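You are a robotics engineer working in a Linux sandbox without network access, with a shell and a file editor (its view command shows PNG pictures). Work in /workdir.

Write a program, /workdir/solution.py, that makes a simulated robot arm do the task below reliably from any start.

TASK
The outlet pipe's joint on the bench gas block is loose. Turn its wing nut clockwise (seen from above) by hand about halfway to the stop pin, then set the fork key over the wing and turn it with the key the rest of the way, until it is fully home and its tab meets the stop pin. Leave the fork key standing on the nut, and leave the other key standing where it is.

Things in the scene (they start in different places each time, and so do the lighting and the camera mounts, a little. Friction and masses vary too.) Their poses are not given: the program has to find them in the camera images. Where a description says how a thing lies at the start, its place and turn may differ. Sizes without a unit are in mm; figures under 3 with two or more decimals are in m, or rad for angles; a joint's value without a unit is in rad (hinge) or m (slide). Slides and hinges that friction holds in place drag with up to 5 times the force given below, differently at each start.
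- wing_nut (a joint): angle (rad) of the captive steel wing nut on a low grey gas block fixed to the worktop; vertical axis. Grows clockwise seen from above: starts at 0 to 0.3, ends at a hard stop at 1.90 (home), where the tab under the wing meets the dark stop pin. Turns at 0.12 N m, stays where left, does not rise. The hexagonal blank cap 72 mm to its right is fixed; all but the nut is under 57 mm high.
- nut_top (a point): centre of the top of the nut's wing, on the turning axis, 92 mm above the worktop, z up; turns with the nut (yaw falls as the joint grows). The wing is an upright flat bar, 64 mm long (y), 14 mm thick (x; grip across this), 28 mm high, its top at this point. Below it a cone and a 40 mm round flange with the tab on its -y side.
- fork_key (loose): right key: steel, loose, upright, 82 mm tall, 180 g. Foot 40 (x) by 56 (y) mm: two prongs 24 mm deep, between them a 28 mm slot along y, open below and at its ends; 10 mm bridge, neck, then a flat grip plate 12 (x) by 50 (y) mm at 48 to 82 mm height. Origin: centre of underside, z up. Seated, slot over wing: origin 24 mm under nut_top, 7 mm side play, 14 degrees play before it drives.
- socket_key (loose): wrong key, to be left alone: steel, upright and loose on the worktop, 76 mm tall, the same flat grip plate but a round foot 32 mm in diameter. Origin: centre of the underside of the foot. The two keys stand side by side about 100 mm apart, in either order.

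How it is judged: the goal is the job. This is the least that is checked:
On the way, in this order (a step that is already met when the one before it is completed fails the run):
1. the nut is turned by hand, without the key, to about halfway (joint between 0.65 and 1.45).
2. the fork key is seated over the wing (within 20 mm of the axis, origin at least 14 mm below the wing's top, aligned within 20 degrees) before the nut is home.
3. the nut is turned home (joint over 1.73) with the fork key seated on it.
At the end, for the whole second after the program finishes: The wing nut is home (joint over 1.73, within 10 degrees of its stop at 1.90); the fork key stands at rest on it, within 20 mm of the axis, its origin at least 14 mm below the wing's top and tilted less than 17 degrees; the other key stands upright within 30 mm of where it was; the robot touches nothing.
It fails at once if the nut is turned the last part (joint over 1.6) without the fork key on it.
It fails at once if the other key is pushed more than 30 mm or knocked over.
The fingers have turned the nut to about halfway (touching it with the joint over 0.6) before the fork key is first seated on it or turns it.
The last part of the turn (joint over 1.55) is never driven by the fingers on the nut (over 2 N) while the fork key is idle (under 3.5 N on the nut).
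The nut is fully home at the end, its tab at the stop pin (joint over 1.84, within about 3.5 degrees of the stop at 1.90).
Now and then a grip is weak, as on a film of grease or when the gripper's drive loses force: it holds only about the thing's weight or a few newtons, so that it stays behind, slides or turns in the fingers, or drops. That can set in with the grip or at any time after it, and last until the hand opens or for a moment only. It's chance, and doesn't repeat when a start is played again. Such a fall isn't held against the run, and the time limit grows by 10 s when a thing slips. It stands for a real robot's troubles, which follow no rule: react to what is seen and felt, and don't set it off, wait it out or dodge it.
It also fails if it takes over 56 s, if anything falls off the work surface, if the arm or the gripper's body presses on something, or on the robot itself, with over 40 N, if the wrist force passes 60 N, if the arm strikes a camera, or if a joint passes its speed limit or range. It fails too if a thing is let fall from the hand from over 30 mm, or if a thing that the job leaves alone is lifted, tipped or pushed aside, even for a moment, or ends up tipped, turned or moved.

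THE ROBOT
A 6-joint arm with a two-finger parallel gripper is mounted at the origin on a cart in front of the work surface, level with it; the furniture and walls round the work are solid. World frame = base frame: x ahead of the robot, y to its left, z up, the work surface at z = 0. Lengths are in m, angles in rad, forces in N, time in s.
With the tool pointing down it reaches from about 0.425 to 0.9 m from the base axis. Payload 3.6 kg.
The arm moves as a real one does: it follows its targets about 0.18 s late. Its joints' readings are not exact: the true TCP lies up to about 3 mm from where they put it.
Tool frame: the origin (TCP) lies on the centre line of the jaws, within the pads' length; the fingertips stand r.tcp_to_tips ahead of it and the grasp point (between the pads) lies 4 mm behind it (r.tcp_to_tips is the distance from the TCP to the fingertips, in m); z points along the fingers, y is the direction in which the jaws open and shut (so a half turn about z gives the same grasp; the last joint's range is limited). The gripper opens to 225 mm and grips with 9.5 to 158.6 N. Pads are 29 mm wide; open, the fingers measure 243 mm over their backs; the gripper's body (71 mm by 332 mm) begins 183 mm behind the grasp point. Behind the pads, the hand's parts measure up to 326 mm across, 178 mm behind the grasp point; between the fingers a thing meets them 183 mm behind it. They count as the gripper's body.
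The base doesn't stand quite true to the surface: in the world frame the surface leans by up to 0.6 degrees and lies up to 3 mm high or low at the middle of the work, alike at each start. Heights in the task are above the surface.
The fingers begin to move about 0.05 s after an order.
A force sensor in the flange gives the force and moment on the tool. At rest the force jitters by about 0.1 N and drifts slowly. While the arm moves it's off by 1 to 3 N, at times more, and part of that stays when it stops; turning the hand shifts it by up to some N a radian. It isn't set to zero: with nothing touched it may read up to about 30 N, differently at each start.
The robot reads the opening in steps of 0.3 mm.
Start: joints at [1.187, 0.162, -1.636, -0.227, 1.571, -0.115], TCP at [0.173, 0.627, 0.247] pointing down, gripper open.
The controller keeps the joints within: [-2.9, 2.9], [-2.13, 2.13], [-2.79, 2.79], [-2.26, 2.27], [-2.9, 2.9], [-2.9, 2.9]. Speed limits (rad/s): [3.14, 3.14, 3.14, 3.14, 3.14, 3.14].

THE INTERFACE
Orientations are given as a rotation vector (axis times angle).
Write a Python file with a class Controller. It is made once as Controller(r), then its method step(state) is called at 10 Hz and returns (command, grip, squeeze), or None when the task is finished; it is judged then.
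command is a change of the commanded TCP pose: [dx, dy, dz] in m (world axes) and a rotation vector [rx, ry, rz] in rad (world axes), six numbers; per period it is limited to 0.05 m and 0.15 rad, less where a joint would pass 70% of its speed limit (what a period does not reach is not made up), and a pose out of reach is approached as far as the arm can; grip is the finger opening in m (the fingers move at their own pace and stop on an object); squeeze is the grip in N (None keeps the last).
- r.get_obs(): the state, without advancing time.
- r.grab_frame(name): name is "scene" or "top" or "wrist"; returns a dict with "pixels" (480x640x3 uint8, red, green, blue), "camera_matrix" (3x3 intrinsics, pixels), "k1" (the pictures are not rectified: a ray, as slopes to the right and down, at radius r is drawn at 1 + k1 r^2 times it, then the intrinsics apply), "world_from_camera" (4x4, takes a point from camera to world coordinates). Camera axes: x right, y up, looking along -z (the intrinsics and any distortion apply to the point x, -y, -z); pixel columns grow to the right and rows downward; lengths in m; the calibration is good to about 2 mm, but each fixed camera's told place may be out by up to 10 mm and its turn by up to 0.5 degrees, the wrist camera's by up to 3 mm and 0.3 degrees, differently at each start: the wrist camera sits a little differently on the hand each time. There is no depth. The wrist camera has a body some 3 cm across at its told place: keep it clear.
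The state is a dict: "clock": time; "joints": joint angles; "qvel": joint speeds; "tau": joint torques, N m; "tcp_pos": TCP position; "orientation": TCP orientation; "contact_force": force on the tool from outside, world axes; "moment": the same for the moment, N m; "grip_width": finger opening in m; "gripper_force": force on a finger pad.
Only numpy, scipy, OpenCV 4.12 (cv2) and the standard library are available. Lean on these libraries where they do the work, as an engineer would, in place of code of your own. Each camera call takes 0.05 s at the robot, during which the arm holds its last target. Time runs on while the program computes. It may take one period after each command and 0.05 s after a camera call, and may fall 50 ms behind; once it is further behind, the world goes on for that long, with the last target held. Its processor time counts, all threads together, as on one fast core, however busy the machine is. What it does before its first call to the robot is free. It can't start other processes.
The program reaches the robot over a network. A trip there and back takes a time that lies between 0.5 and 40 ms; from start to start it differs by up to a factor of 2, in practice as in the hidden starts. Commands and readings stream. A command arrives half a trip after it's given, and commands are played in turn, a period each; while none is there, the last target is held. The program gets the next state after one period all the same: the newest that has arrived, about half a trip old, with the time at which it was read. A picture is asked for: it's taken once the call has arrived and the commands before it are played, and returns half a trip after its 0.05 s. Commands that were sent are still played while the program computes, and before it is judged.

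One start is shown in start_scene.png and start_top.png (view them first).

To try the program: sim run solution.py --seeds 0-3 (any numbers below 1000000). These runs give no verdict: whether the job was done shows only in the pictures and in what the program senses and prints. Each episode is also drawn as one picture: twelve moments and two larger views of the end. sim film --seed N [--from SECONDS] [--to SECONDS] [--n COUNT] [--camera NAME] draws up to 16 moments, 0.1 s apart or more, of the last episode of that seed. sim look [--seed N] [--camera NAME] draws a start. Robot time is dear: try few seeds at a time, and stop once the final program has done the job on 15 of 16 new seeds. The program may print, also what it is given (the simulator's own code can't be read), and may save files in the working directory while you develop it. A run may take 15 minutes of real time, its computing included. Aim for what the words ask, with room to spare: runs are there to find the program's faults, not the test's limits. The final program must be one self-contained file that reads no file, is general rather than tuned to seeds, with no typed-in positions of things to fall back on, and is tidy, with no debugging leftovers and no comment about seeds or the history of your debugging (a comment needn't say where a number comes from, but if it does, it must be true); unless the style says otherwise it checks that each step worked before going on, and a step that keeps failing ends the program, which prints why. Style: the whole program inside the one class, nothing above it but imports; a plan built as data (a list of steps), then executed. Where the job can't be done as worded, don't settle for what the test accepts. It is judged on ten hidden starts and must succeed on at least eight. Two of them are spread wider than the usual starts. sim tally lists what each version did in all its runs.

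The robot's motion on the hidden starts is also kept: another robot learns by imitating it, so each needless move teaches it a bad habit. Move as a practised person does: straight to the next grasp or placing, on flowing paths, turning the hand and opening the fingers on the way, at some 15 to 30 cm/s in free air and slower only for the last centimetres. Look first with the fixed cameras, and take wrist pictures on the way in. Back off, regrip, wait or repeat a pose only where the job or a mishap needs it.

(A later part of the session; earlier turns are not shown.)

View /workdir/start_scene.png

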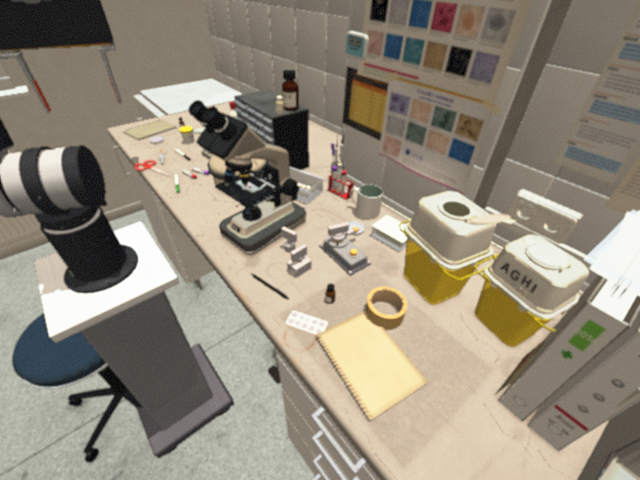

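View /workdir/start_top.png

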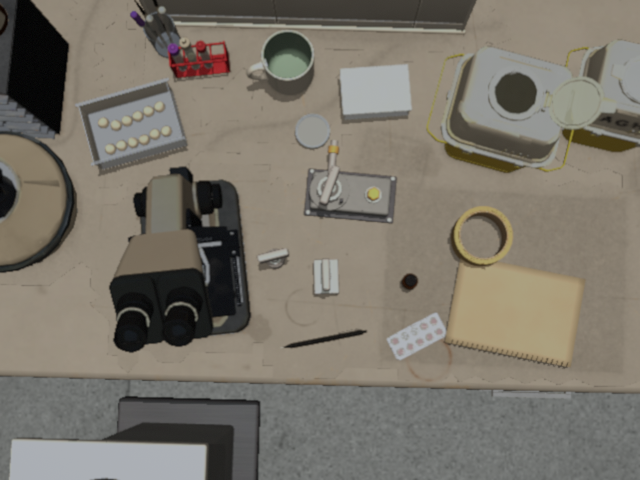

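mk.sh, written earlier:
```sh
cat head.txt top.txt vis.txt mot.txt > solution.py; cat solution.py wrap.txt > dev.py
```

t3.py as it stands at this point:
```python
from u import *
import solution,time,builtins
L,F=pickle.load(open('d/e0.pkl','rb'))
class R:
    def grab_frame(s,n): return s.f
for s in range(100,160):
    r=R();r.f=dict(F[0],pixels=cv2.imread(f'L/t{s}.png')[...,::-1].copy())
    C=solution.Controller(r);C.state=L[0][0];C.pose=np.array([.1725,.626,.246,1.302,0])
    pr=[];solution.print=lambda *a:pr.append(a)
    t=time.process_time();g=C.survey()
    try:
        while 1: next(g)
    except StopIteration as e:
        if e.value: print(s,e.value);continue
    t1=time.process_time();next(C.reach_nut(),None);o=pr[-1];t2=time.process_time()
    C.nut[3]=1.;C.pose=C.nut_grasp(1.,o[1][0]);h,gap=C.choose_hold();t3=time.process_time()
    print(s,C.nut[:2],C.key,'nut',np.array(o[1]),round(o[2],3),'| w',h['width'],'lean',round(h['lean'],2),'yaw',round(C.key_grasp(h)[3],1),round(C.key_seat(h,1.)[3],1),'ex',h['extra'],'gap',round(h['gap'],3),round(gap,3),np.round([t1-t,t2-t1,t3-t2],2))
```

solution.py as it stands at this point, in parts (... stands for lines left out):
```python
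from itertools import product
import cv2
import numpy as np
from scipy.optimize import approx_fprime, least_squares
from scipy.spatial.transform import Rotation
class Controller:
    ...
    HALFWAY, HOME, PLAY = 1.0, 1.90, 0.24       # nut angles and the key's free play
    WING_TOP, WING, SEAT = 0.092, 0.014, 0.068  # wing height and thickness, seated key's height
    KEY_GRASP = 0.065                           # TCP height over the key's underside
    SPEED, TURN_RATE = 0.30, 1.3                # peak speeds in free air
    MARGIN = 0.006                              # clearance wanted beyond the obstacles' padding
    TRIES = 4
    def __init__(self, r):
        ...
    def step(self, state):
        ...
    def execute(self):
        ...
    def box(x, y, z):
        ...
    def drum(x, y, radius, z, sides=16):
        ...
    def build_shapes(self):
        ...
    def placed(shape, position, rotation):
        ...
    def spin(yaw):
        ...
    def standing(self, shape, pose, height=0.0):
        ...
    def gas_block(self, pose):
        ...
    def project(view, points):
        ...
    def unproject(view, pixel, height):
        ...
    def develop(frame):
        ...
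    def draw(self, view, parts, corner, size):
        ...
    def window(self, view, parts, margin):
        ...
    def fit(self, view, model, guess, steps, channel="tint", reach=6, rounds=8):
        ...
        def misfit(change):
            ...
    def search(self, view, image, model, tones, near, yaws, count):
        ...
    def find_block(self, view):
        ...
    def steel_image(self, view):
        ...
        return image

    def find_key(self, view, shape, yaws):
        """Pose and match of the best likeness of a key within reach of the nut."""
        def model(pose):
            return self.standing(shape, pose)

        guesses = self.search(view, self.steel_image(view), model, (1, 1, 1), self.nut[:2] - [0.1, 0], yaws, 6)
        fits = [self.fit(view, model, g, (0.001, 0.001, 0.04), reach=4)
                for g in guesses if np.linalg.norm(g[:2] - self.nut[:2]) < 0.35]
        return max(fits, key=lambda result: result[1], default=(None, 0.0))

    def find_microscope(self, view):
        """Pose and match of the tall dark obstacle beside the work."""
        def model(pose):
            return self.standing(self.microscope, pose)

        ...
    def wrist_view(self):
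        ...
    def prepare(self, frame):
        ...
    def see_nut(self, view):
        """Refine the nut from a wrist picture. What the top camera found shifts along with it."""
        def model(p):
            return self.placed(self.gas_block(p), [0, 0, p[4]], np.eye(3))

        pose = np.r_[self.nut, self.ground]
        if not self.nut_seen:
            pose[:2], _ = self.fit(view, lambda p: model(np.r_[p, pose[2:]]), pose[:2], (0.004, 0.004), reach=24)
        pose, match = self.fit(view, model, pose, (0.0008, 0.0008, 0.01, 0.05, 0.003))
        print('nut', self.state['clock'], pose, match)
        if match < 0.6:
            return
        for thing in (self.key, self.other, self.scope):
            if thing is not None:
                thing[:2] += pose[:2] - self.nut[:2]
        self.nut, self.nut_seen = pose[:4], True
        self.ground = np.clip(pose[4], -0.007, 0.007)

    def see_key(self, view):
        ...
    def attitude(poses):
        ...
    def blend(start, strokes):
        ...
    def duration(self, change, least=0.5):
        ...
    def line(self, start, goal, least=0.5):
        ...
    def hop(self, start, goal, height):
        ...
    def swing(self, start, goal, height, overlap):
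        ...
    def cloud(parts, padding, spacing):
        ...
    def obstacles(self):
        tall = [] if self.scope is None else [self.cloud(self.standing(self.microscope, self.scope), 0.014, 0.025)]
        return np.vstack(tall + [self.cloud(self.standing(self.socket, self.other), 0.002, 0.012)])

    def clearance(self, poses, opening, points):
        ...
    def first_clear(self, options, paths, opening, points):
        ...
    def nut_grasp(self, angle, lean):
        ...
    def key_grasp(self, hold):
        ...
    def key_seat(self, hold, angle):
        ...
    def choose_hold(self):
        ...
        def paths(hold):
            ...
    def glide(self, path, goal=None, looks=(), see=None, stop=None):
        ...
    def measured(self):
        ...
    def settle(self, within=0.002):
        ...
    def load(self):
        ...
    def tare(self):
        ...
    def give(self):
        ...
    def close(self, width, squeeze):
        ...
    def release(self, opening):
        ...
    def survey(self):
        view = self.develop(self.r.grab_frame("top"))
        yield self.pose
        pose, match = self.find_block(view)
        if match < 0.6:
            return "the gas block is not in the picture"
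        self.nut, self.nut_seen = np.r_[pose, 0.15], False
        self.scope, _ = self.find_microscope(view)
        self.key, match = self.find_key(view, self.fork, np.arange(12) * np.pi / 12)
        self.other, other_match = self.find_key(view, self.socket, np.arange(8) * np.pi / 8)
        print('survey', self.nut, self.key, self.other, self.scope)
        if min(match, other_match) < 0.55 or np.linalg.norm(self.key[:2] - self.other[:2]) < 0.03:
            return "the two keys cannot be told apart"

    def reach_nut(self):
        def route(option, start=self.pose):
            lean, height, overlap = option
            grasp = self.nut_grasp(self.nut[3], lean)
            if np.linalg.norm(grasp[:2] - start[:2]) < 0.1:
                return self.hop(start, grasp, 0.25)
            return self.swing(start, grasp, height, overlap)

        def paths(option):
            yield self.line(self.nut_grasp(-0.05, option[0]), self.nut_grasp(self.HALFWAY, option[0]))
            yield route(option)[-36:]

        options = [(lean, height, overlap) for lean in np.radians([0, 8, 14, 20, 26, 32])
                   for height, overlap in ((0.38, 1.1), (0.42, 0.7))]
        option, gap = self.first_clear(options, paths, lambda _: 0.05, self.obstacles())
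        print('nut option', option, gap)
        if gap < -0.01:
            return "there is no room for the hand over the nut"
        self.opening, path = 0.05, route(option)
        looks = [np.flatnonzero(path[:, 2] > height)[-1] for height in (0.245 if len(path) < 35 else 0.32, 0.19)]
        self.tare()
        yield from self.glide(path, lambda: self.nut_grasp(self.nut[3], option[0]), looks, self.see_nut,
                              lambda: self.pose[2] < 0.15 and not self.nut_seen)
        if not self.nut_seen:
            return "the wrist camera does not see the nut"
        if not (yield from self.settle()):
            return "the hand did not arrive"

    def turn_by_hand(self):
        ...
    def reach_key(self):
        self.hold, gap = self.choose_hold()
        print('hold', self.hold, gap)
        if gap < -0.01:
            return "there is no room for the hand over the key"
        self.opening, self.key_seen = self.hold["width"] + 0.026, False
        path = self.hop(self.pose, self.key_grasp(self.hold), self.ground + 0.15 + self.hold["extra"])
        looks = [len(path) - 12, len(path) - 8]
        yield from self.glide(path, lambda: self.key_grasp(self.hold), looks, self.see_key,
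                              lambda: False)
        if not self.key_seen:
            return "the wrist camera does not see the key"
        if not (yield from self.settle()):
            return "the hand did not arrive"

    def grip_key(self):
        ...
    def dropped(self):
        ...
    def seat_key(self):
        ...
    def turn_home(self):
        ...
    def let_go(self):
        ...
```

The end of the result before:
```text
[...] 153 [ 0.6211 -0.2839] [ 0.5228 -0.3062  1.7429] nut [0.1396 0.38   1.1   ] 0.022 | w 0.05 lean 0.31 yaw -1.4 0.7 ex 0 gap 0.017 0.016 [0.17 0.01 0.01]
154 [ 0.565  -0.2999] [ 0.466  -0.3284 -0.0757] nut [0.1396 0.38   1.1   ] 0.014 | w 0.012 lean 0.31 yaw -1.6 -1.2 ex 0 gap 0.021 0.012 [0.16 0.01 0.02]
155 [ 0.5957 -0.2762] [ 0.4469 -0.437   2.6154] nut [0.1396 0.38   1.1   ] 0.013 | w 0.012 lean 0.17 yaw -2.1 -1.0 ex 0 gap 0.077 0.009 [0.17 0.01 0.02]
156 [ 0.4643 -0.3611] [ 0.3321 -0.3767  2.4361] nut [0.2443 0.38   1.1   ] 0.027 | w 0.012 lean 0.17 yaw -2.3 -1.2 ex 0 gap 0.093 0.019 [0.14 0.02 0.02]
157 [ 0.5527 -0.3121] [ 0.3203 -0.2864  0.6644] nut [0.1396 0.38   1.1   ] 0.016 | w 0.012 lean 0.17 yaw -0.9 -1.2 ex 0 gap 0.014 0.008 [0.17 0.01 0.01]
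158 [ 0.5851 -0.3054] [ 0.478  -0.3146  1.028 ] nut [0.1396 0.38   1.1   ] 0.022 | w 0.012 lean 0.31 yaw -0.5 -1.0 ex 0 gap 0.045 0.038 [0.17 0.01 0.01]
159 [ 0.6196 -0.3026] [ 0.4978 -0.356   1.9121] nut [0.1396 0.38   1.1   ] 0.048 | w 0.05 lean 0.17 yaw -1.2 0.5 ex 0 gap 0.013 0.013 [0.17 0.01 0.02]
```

```bash
cd /workdir; python - <<'E'
s=open('vis.txt').read()
s=s.replace('''        guesses = self.search(view, self.steel_image(view), model, (1, 1, 1), self.nut[:2] - [0.1, 0], yaws, 6)
        fits = [self.fit(view, model, g, (0.001, 0.001, 0.04), reach=4)
                for g in guesses if np.linalg.norm(g[:2] - self.nut[:2]) < 0.35]
        return max(fits, key=lambda result: result[1], default=(None, 0.0))
''','''        image, fits = self.steel_image(view), []
        for guess in self.search(view, image, model, (1, 1, 1), self.nut[:2] - [0.1, 0], yaws, 6):
            if np.linalg.norm(guess[:2] - self.nut[:2]) < 0.35:
                pose, _ = self.fit(view, model, guess, (0.001, 0.001, 0.04), reach=4)
                fits.append((pose, self.overlap(view, image, model(pose))))
        print([round(f[1],2) for f in fits])
        return max(fits, key=lambda result: result[1], default=(None, 0.0))

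    def overlap(self, view, image, parts):
        """Intersection over union of a steel thing's outline and the steel seen at and round it."""
        corner, size = self.window(view, parts, 8)
        drawn = self.draw(view, parts, corner, size)[..., 0]
        near = cv2.dilate(drawn, np.ones((9, 9), np.uint8)) > 0
        seen = image[corner[1]:corner[1] + size[1], corner[0]:corner[0] + size[0]][near]
        drawn = drawn[near] / 255
        return float(np.minimum(seen, drawn).sum() / (np.maximum(seen, drawn).sum() + 1e-9))

    def find_bins(self, view):
        """Points (x, y, z, padding) of a fence as high as the sharps bins, along their yellow parts."""
        red, green, blue = np.moveaxis(np.log(cv2.blur(view["pixels"], (2, 2)) + 4.0), 2, 0)
        rows, columns = np.nonzero((green - blue > 1.0) & (red - green < 0.3))
        cells = np.unique(np.column_stack([columns, rows]) // 12, axis=0) * 12 + 6
        spots = [self.unproject(view, cell, 0.15) for cell in cells]
        return np.array([(*spot, height, 0.008) for spot in spots for height in (0.16, 0.19, 0.22)
                         if 0.11 < np.linalg.norm(spot - self.nut[:2]) < 0.45]).reshape(-1, 4)
''')
open('vis.txt','w').write(s)
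s=open('mot.txt').read()
s=s.replace('''        self.scope, _ = self.find_microscope(view)
''','''        self.scope, _ = self.find_microscope(view)
        self.bins = self.find_bins(view)
''').replace("tall + [self.cloud(","tall + [self.bins, self.cloud(").replace('''(self.key, self.other, self.scope):
            if thing is not None:
                thing[:2]''','''(self.key, self.other, self.scope, self.bins):
            if thing is not None:
                thing[..., :2]''').replace("[0, 8, 14, 20, 26, 32]","[0, 8, 14, 20, 26, 32, 38, 44]").replace("gap < -0.01:","gap < -0.02:")
open('mot.txt','w').write(s)
s=open('t3.py').read()
s=s.replace("np.round([t1-t,t2-t1,t3-t2],2))","np.round([t1-t,t2-t1,t3-t2],2),len(C.bins),sorted(pr[0][0])[-2:],sorted(pr[1][0])[-2:])\n    if s<106:\n        a=r.f['pixels'][...,::-1].copy();[cv2.circle(a,p.astype(int).tolist(),2,(0,0,255),-1) for p in C.project(r.f,C.obstacles()[:,:3])];I.append(a)\ncv2.imwrite('a.png',np.vstack([np.hstack(I[:3]),np.hstack(I[3:])]))").replace("for s in range(100","I=[]\nfor s in range(100")
open('t3.py','w').write(s)
E
sh mk.sh;OPENBLAS_NUM_THREADS=1 python t3.py | cut -c1-220
```

View /workdir/a.png

```text
100 [ 0.586  -0.3184] [ 0.4147 -0.3262  2.4264] nut [0.1396 0.38   1.1   ] 0.035 | w 0.012 lean 0.0 yaw -2.3 -1.2 ex 0 gap 0.01 0.01 [0.18 0.01 0.01] 0 [0.8, 0.89] [0.37, 0.68]
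101 [ 0.5835 -0.2623] [ 0.4678 -0.4358 -0.0406] nut [0.1396 0.38   1.1   ] 0.013 | w 0.012 lean 0.45 yaw -1.6 -1.0 ex 0 gap 0.148 0.016 [0.16 0.01 0.03] 0 [0.81, 0.87] [0.39, 0.8]
102 [ 0.6422 -0.2963] [ 0.4913 -0.3964  2.2222] nut [0.1396 0.38   1.1   ] 0.049 | w 0.012 lean 0.17 yaw -2.5 -1.1 ex 0 gap 0.018 0.018 [0.17 0.01 0.01] 0 [0.7, 0.89] [0.46, 0.8]
103 [ 0.5448 -0.247 ] [ 0.46   -0.3726  0.2774] nut [0.4538 0.38   1.1   ] 0.012 | w 0.012 lean 0.45 yaw -1.3 -0.8 ex 0 gap 0.035 0.022 [0.17 0.02 0.02] 0 [0.71, 0.88] [0.62, 0.79]
104 [ 0.6526 -0.2898] [ 0.5051 -0.2971  0.4384] nut [0.   0.38 1.1 ] 0.008 | w 0.012 lean 0.59 yaw -1.1 -1.2 ex 0 gap 0.029 0.018 [0.18 0.01 0.02] 0 [0.68, 0.92] [0.52, 0.86]
105 [ 0.625  -0.3033] [ 0.511  -0.3654  0.8658] nut [0.1396 0.38   1.1   ] 0.037 | w 0.012 lean 0.17 yaw -0.7 -1.0 ex 0 gap 0.016 0.016 [0.17 0.01 0.01] 0 [0.79, 0.88] [0.36, 0.77]
106 [ 0.5612 -0.2756] [ 0.4344 -0.2449  0.1483] nut [0.2443 0.38   1.1   ] 0.013 | w 0.012 lean 0.31 yaw -1.4 -1.0 ex 0 gap 0.031 0.019 [0.17 0.02 0.02] 0 [0.65, 0.93] [0.64, 0.88]
107 [ 0.5018 -0.27  ] [ 0.5139 -0.455  -0.0813] nut [0.7679 0.38   1.1   ] 0.015 | w 0.012 lean 0.45 yaw -1.7 -0.9 ex 0 gap 0.106 0.017 [0.18 0.04 0.03] 0 [0.82, 0.89] [0.38, 0.83]
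108 [ 0.5974 -0.4121] [ 0.3376 -0.3171  2.5381] nut [0.   0.38 1.1 ] 0.032 | w 0.012 lean 0.0 yaw -2.2 -1.1 ex 0 gap 0.042 0.037 [0.15 0.01 0.01] 0 [0.82, 0.96] [0.37, 0.83]
109 [ 0.5258 -0.3925] [ 0.4001 -0.2794  0.3129] nut [0.1396 0.38   1.1   ] 0.039 | w 0.012 lean 0.17 yaw -1.3 -1.1 ex 0 gap 0.011 0.011 [0.17 0.01 0.01] 0 [0.82, 0.95] [0.59, 0.87]
110 [ 0.532  -0.3697] [ 0.4378 -0.2761  1.9208] nut [0.1396 0.38   1.1   ] 0.028 | w 0.05 lean 0.31 yaw -1.2 0.5 ex 0 gap 0.028 0.028 [0.15 0.01 0.01] 0 [0.69, 0.91] [0.37, 0.87]
111 [ 0.6069 -0.3222] [ 0.4839 -0.4316  2.466 ] nut [0.1396 0.38   1.1   ] 0.03 | w 0.012 lean 0.0 yaw -2.2 -0.9 ex 0 gap 0.007 0.007 [0.16 0.01 0.01] 0 [0.67, 0.93] [0.32, 0.84]
112 [ 0.5308 -0.3543] [ 0.3594 -0.3905  1.3754] nut [0.1396 0.38   1.1   ] 0.018 | w 0.012 lean 0.17 yaw -0.2 -1.2 ex 0 gap 0.014 0.01 [0.17 0.01 0.01] 0 [0.72, 0.9] [0.48, 0.82]
113 [ 0.5874 -0.2814] [ 0.4438 -0.3336  1.8587] nut [0.2443 0.38   1.1   ] 0.017 | w 0.05 lean 0.31 yaw -1.3 0.6 ex 0 gap 0.049 0.017 [0.17 0.02 0.03] 0 [0.75, 0.89] [0.39, 0.74]
114 [ 0.5285 -0.3806] [ 0.4111 -0.3055  2.1429] nut [0.1396 0.38   1.1   ] 0.017 | w 0.012 lean 0.31 yaw -2.6 -0.9 ex 0 gap 0.028 0.009 [0.17 0.01 0.02] 0 [0.81, 0.88] [0.37, 0.62]
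115 [ 0.5367 -0.3802] [ 0.4499 -0.4797  2.483 ] nut [0.1396 0.38   1.1   ] 0.021 | w 0.012 lean 0.0 yaw -2.2 -0.8 ex 0 gap 0.053 0.027 [0.17 0.01 0.01] 0 [0.8, 0.88] [0.31, 0.79]
116 [ 0.5322 -0.3516] [ 0.3216 -0.3146  0.9845] nut [0.1396 0.38   1.1   ] 0.019 | w 0.012 lean 0.17 yaw -0.6 -0.8 ex 0 gap 0.016 0.009 [0.18 0.01 0.01] 0 [0.74, 0.94] [0.37, 0.68]
117 [ 0.5893 -0.4143] [ 0.408  -0.4363  2.4291] nut [0.   0.38 1.1 ] 0.03 | w 0.012 lean 0.0 yaw -2.3 -1.1 ex 0 gap 0.048 0.035 [0.15 0.01 0.01] 0 [0.68, 0.89] [0.55, 0.8]
118 [ 0.5554 -0.3537] [ 0.4557 -0.2708  2.7478] nut [0.1396 0.38   1.1   ] 0.038 | w 0.012 lean 0.31 yaw -2.0 -1.2 ex 0 gap 0.031 0.031 [0.18 0.01 0.01] 0 [0.81, 0.88] [0.59, 0.79]
119 [ 0.5574 -0.2809] [ 0.4439 -0.3707  1.6007] nut [0.1396 0.38   1.1   ] 0.009 | w 0.012 lean 0.45 yaw 0.0 -1.2 ex 0 gap 0.019 0.012 [0.18 0.01 0.04] 0 [0.79, 0.94] [0.58, 0.84]
120 [ 0.5264 -0.2711] [ 0.3545 -0.3635  2.3136] nut [0.5585 0.38   1.1   ] 0.007 | w 0.012 lean 0.45 yaw -2.4 -0.9 ex 0 gap 0.051 0.023 [0.18 0.03 0.04] 0 [0.81, 0.93] [0.4, 0.71]
121 [ 0.5667 -0.3109] [ 0.3737 -0.3186  0.3596] nut [0.1396 0.38   1.1   ] 0.017 | w 0.012 lean 0.0 yaw -1.2 -1.0 ex 0 gap 0.022 0.011 [0.16 0.01 0.01] 0 [0.74, 0.9] [0.59, 0.8]
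122 [ 0.5565 -0.2646] [ 0.3465 -0.2653  0.1838] nut [0.2443 0.38   1.1   ] 0.015 | w 0.012 lean 0.59 yaw -1.4 -1.1 ex 0 gap 0.041 0.009 [0.18 0.02 0.04] 0 [0.78, 0.93] [0.37, 0.81]
123 [ 0.5895 -0.3625] [ 0.4541 -0.4548  0.8294] nut [0.1396 0.38   1.1   ] 0.049 | w 0.012 lean 0.0 yaw -0.7 -1.2 ex 0 gap 0.055 0.033 [0.15 0.01 0.01] 0 [0.68, 0.91] [0.58, 0.83]
124 [ 0.5229 -0.3713] [ 0.3581 -0.3601 -0.0595] nut [0.1396 0.38   1.1   ] 0.013 | w 0.012 lean 0.0 yaw -1.6 -0.9 ex 0 gap 0.022 0.021 [0.18 0.01 0.01] 0 [0.81, 0.91] [0.45, 0.8]
125 [ 0.5937 -0.2885] [ 0.4771 -0.3652  1.9413] nut [0.1396 0.38   1.1   ] 0.013 | w 0.05 lean 0.17 yaw -1.2 0.4 ex 0 gap 0.025 0.016 [0.17 0.01 0.03] 0 [0.81, 0.91] [0.68, 0.72]
126 [ 0.5886 -0.3599] [ 0.3762 -0.3001  2.9881] nut [0.   0.38 1.1 ] 0.01 | w 0.012 lean 0.0 yaw -1.7 -0.7 ex 0 gap 0.017 0.011 [0.16 0.01 0.01] 0 [0.82, 0.94] [0.58, 0.84]
127 [ 0.491  -0.3768] [ 0.5422 -0.2608  2.3131] nut [0.2443 0.38   1.1   ] 0.01 | w 0.05 lean 0.17 yaw -0.8 0.8 ex 0 gap -0.008 -0.008 [0.15 0.01 0.09] 0 [0.24, 0.9] [0.52, 0.84]
128 [ 0.5629 -0.3744] [ 0.3241 -0.2795  1.6481] nut [0.1396 0.38   1.1   ] 0.04 | w 0.05 lean 0.0 yaw -1.5 0.5 ex 0 gap 0.008 0.008 [0.14 0.01 0.02] 0 [0.72, 0.93] [0.83]
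129 [ 0.5433 -0.2821] [ 0.4719 -0.4347  0.3867] nut [0.4538 0.38   1.1   ] 0.007 | w 0.012 lean 0.17 yaw -1.2 -0.8 ex 0 gap 0.085 0.011 [0.17 0.02 0.02] 0 [0.72, 0.93] [0.37, 0.84]
130 [ 0.6441 -0.2465] [ 0.5261 -0.394   2.7068] nut [0.1396 0.38   1.1   ] 0.04 | w 0.012 lean 0.17 yaw -2.0 -1.0 ex 0 gap 0.045 0.01 [0.15 0.01 0.02] 0 [0.78, 0.9] [0.52, 0.82]
131 [ 0.6202 -0.2909] [ 0.3966 -0.3599  0.0576] nut [0.1396 0.38   1.1   ] 0.026 | w 0.012 lean 0.59 yaw -1.5 -1.2 ex 0 gap 0.022 0.02 [0.18 0.01 0.04] 0 [0.73, 0.89] [0.6, 0.78]
132 [ 0.4786 -0.2596] [ 0.5534 -0.406   1.8194] nut [0.7679 0.38   1.1   ] -0.017 | w 0.012 lean 0.31 yaw 0.2 -0.8 ex 0 gap 0.056 0.021 [0.18 0.04 0.03] 0 [0.82, 0.87] [0.53, 0.79]
133 [ 0.5274 -0.3896] [ 0.457  -0.3075  1.9379] nut [0.1396 0.38   1.1   ] 0.026 | w 0.05 lean 0.31 yaw -1.2 0.6 ex 0 gap 0.029 0.029 [0.17 0.01 0.02] 0 [0.8, 0.89] [0.4, 0.84]
134 [ 0.5012 -0.4115] [ 0.3485 -0.4133  2.8775] nut [0.1396 0.38   1.1   ] 0.023 | w 0.012 lean 0.0 yaw -1.8 -0.9 ex 0 gap 0.049 0.035 [0.16 0.01 0.01] 0 [0.81, 0.92] [0.39, 0.82]
135 [ 0.6317 -0.3228] [ 0.3916 -0.3749  0.5633] nut [0.1396 0.38   1.1   ] 0.024 | w 0.012 lean 0.0 yaw -1.0 -0.8 ex 0 gap 0.041 0.036 [0.16 0.01 0.01] 0 [0.69, 0.9] [0.58, 0.78]
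136 [ 0.588  -0.3679] [ 0.4583 -0.4655  2.6534] nut [0.   0.38 1.1 ] 0.009 | w 0.012 lean 0.0 yaw -2.1 -1.1 ex 0 gap 0.061 0.01 [0.19 0.01 0.01] 0 [0.82, 0.87] [0.37, 0.72]
137 [ 0.628  -0.3022] [ 0.476  -0.3064  0.75  ] nut [0.1396 0.38   1.1   ] 0.031 | w 0.012 lean 0.31 yaw -0.8 -0.9 ex 0 gap 0.028 0.028 [0.17 0.01 0.01] 3 [0.8, 0.93] [0.37, 0.75]
138 [ 0.5691 -0.2559] [ 0.477  -0.4199  2.7827] nut [0.3491 0.38   1.1   ] 0.014 | w 0.012 lean 0.31 yaw -1.9 -0.8 ex 0 gap 0.053 0.019 [0.18 0.02 0.02] 0 [0.69, 0.89] [0.53, 0.81]
139 [ 0.5034 -0.3151] [ 0.3702 -0.2917  0.012 ] nut [0.2443 0.38   1.1   ] 0.01 | w 0.012 lean 0.45 yaw -1.6 -1.2 ex 0 gap 0.054 0.011 [0.18 0.02 0.02] 0 [0.81, 0.9] [0.6, 0.8]
140 [ 0.607  -0.2405] [ 0.437  -0.3945  1.8099] nut [0.1396 0.38   1.1   ] 0.025 | w 0.05 lean 0.0 yaw -1.3 0.4 ex 0 gap 0.029 0.022 [0.18 0.01 0.03] 0 [0.68, 0.93] [0.58, 0.84]
141 [ 0.4756 -0.2714] [ 0.525  -0.4287  2.4102] nut [0.5585 0.38   1.1   ] 0.015 | w 0.012 lean 0.59 yaw -2.3 -1.2 ex 0 gap 0.098 0.025 [0.19 0.03 0.05] 0 [0.74, 0.93] [0.46, 0.86]
142 [ 0.5331 -0.3295] [ 0.3515 -0.3021  2.8807] nut [0.1396 0.38   1.1   ] 0.007 | w 0.012 lean 0.0 yaw -1.8 -0.8 ex 0 gap 0.031 0.023 [0.18 0.01 0.01] 0 [0.81, 0.96] [0.39, 0.82]
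143 [ 0.5543 -0.3908] [ 0.3874 -0.3976  2.6815] nut [0.1396 0.38   1.1   ] 0.033 | w 0.012 lean 0.0 yaw -2.0 -0.9 ex 0 gap 0.042 0.032 [0.17 0.01 0.01] 0 [0.69, 0.9] [0.61, 0.8]
144 [ 0.6279 -0.2649] [ 0.5193 -0.3442  0.005 ] nut [0.1396 0.38   1.1   ] 0.042 | w 0.012 lean 0.17 yaw -1.6 -1.2 ex 0 gap 0.02 0.007 [0.16 0.01 0.01] 0 [0.83, 0.87] [0.7, 0.78]
145 [ 0.5466 -0.3656] [ 0.3952 -0.2901  2.4019] nut [0.1396 0.38   1.1   ] 0.028 | w 0.012 lean 0.0 yaw -2.3 -1.2 ex 0 gap 0.013 0.013 [0.17 0.01 0.01] 3 [0.8, 0.92] [0.39, 0.77]
146 [ 0.6308 -0.2936] [ 0.4895 -0.4238  0.011 ] nut [0.1396 0.38   1.1   ] 0.049 | w 0.012 lean 0.0 yaw -1.6 -1.1 ex 0 gap 0.006 0.006 [0.16 0.01 0.01] 0 [0.69, 0.88] [0.45, 0.76]
147 [ 0.5257 -0.3098] [ 0.3917 -0.3891  2.3101] nut [0.2443 0.38   1.1   ] 0.02 | w 0.012 lean 0.17 yaw -2.4 -1.0 ex 0 gap 0.042 0.026 [0.16 0.02 0.02] 0 [0.75, 0.94] [0.39, 0.83]
148 [ 0.5701 -0.2818] [ 0.5555 -0.4614  2.0221] nut [0.3491 0.38   1.1   ] 0.013 | w 0.012 lean 0.31 yaw 0.5 -0.9 ex 0 gap 0.043 0.007 [0.16 0.02 0.03] 0 [0.81, 0.87] [0.36, 0.81]
149 [ 0.4858 -0.3335] [ 0.3479 -0.2981  0.4897] nut [0.3491 0.38   1.1   ] 0.011 | w 0.012 lean 0.0 yaw -1.1 -0.9 ex 0 gap 0.018 0.013 [0.16 0.02 0.01] 0 [0.75, 0.92] [0.38, 0.81]
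150 [ 0.582  -0.3931] [ 0.542  -0.2639  0.4927] nut [0.   0.38 1.1 ] 0.015 | w 0.012 lean 0.31 yaw -1.1 -1.1 ex 0 gap 0.037 0.017 [0.17 0.01 0.01] 0 [0.78, 0.88] [0.38, 0.82]
151 [ 0.6136 -0.3785] [ 0.5154 -0.298   2.7402] nut [0.   0.38 1.1 ] 0.017 | w 0.012 lean 0.31 yaw -2.0 -0.9 ex 0 gap 0.022 0.022 [0.13 0.01 0.01] 0 [0.65, 0.91] [0.84]
152 [ 0.5798 -0.3794] [ 0.472  -0.2596  1.9176] nut [0.   0.38 1.1 ] 0.01 | w 0.05 lean 0.31 yaw -1.2 0.6 ex 0 gap 0.014 0.014 [0.16 0.01 0.01] 0 [0.82, 0.91] [0.38, 0.8]
153 [ 0.6211 -0.2839] [ 0.5228 -0.3062  1.7429] nut [0.1396 0.38   1.1   ] 0.022 | w 0.05 lean 0.31 yaw -1.4 0.7 ex 0 gap 0.017 0.016 [0.17 0.01 0.01] 0 [0.78, 0.91] [0.58, 0.84]
154 [ 0.565  -0.2999] [ 0.466  -0.3284 -0.0757] nut [0.1396 0.38   1.1   ] 0.014 | w 0.012 lean 0.31 yaw -1.6 -1.2 ex 0 gap 0.021 0.012 [0.17 0.01 0.02] 0 [0.64, 0.93] [0.61, 0.86]
155 [ 0.5957 -0.2762] [ 0.4469 -0.437   2.6154] nut [0.1396 0.38   1.1   ] 0.013 | w 0.012 lean 0.17 yaw -2.1 -1.0 ex 0 gap 0.03 0.009 [0.17 0.01 0.02] 36 [0.78, 0.91] [0.38, 0.76]
156 [ 0.4643 -0.3611] [ 0.3321 -0.3767  2.4361] nut [0.2443 0.38   1.1   ] 0.027 | w 0.012 lean 0.17 yaw -2.3 -1.2 ex 0 gap 0.093 0.019 [0.14 0.02 0.02] 0 [0.7, 0.9] [0.38, 0.83]
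157 [ 0.5527 -0.3121] [ 0.3203 -0.2864  0.6644] nut [0.1396 0.38   1.1   ] 0.016 | w 0.012 lean 0.17 yaw -0.9 -1.2 ex 0 gap 0.014 0.008 [0.17 0.01 0.01] 0 [0.68, 0.93] [0.37, 0.85]
158 [ 0.5851 -0.3054] [ 0.478  -0.3146  1.028 ] nut [0.1396 0.38   1.1   ] 0.022 | w 0.012 lean 0.31 yaw -0.5 -1.0 ex 0 gap 0.045 0.038 [0.17 0.01 0.01] 0 [0.79, 0.88] [0.36, 0.78]
159 [ 0.6196 -0.3026] [ 0.4978 -0.356   1.9121] nut [0.1396 0.38   1.1   ] 0.048 | w 0.05 lean 0.17 yaw -1.2 0.5 ex 0 gap 0.013 0.013 [0.17 0.01 0.02] 0 [0.82, 0.87] [0.36, 0.76]
```

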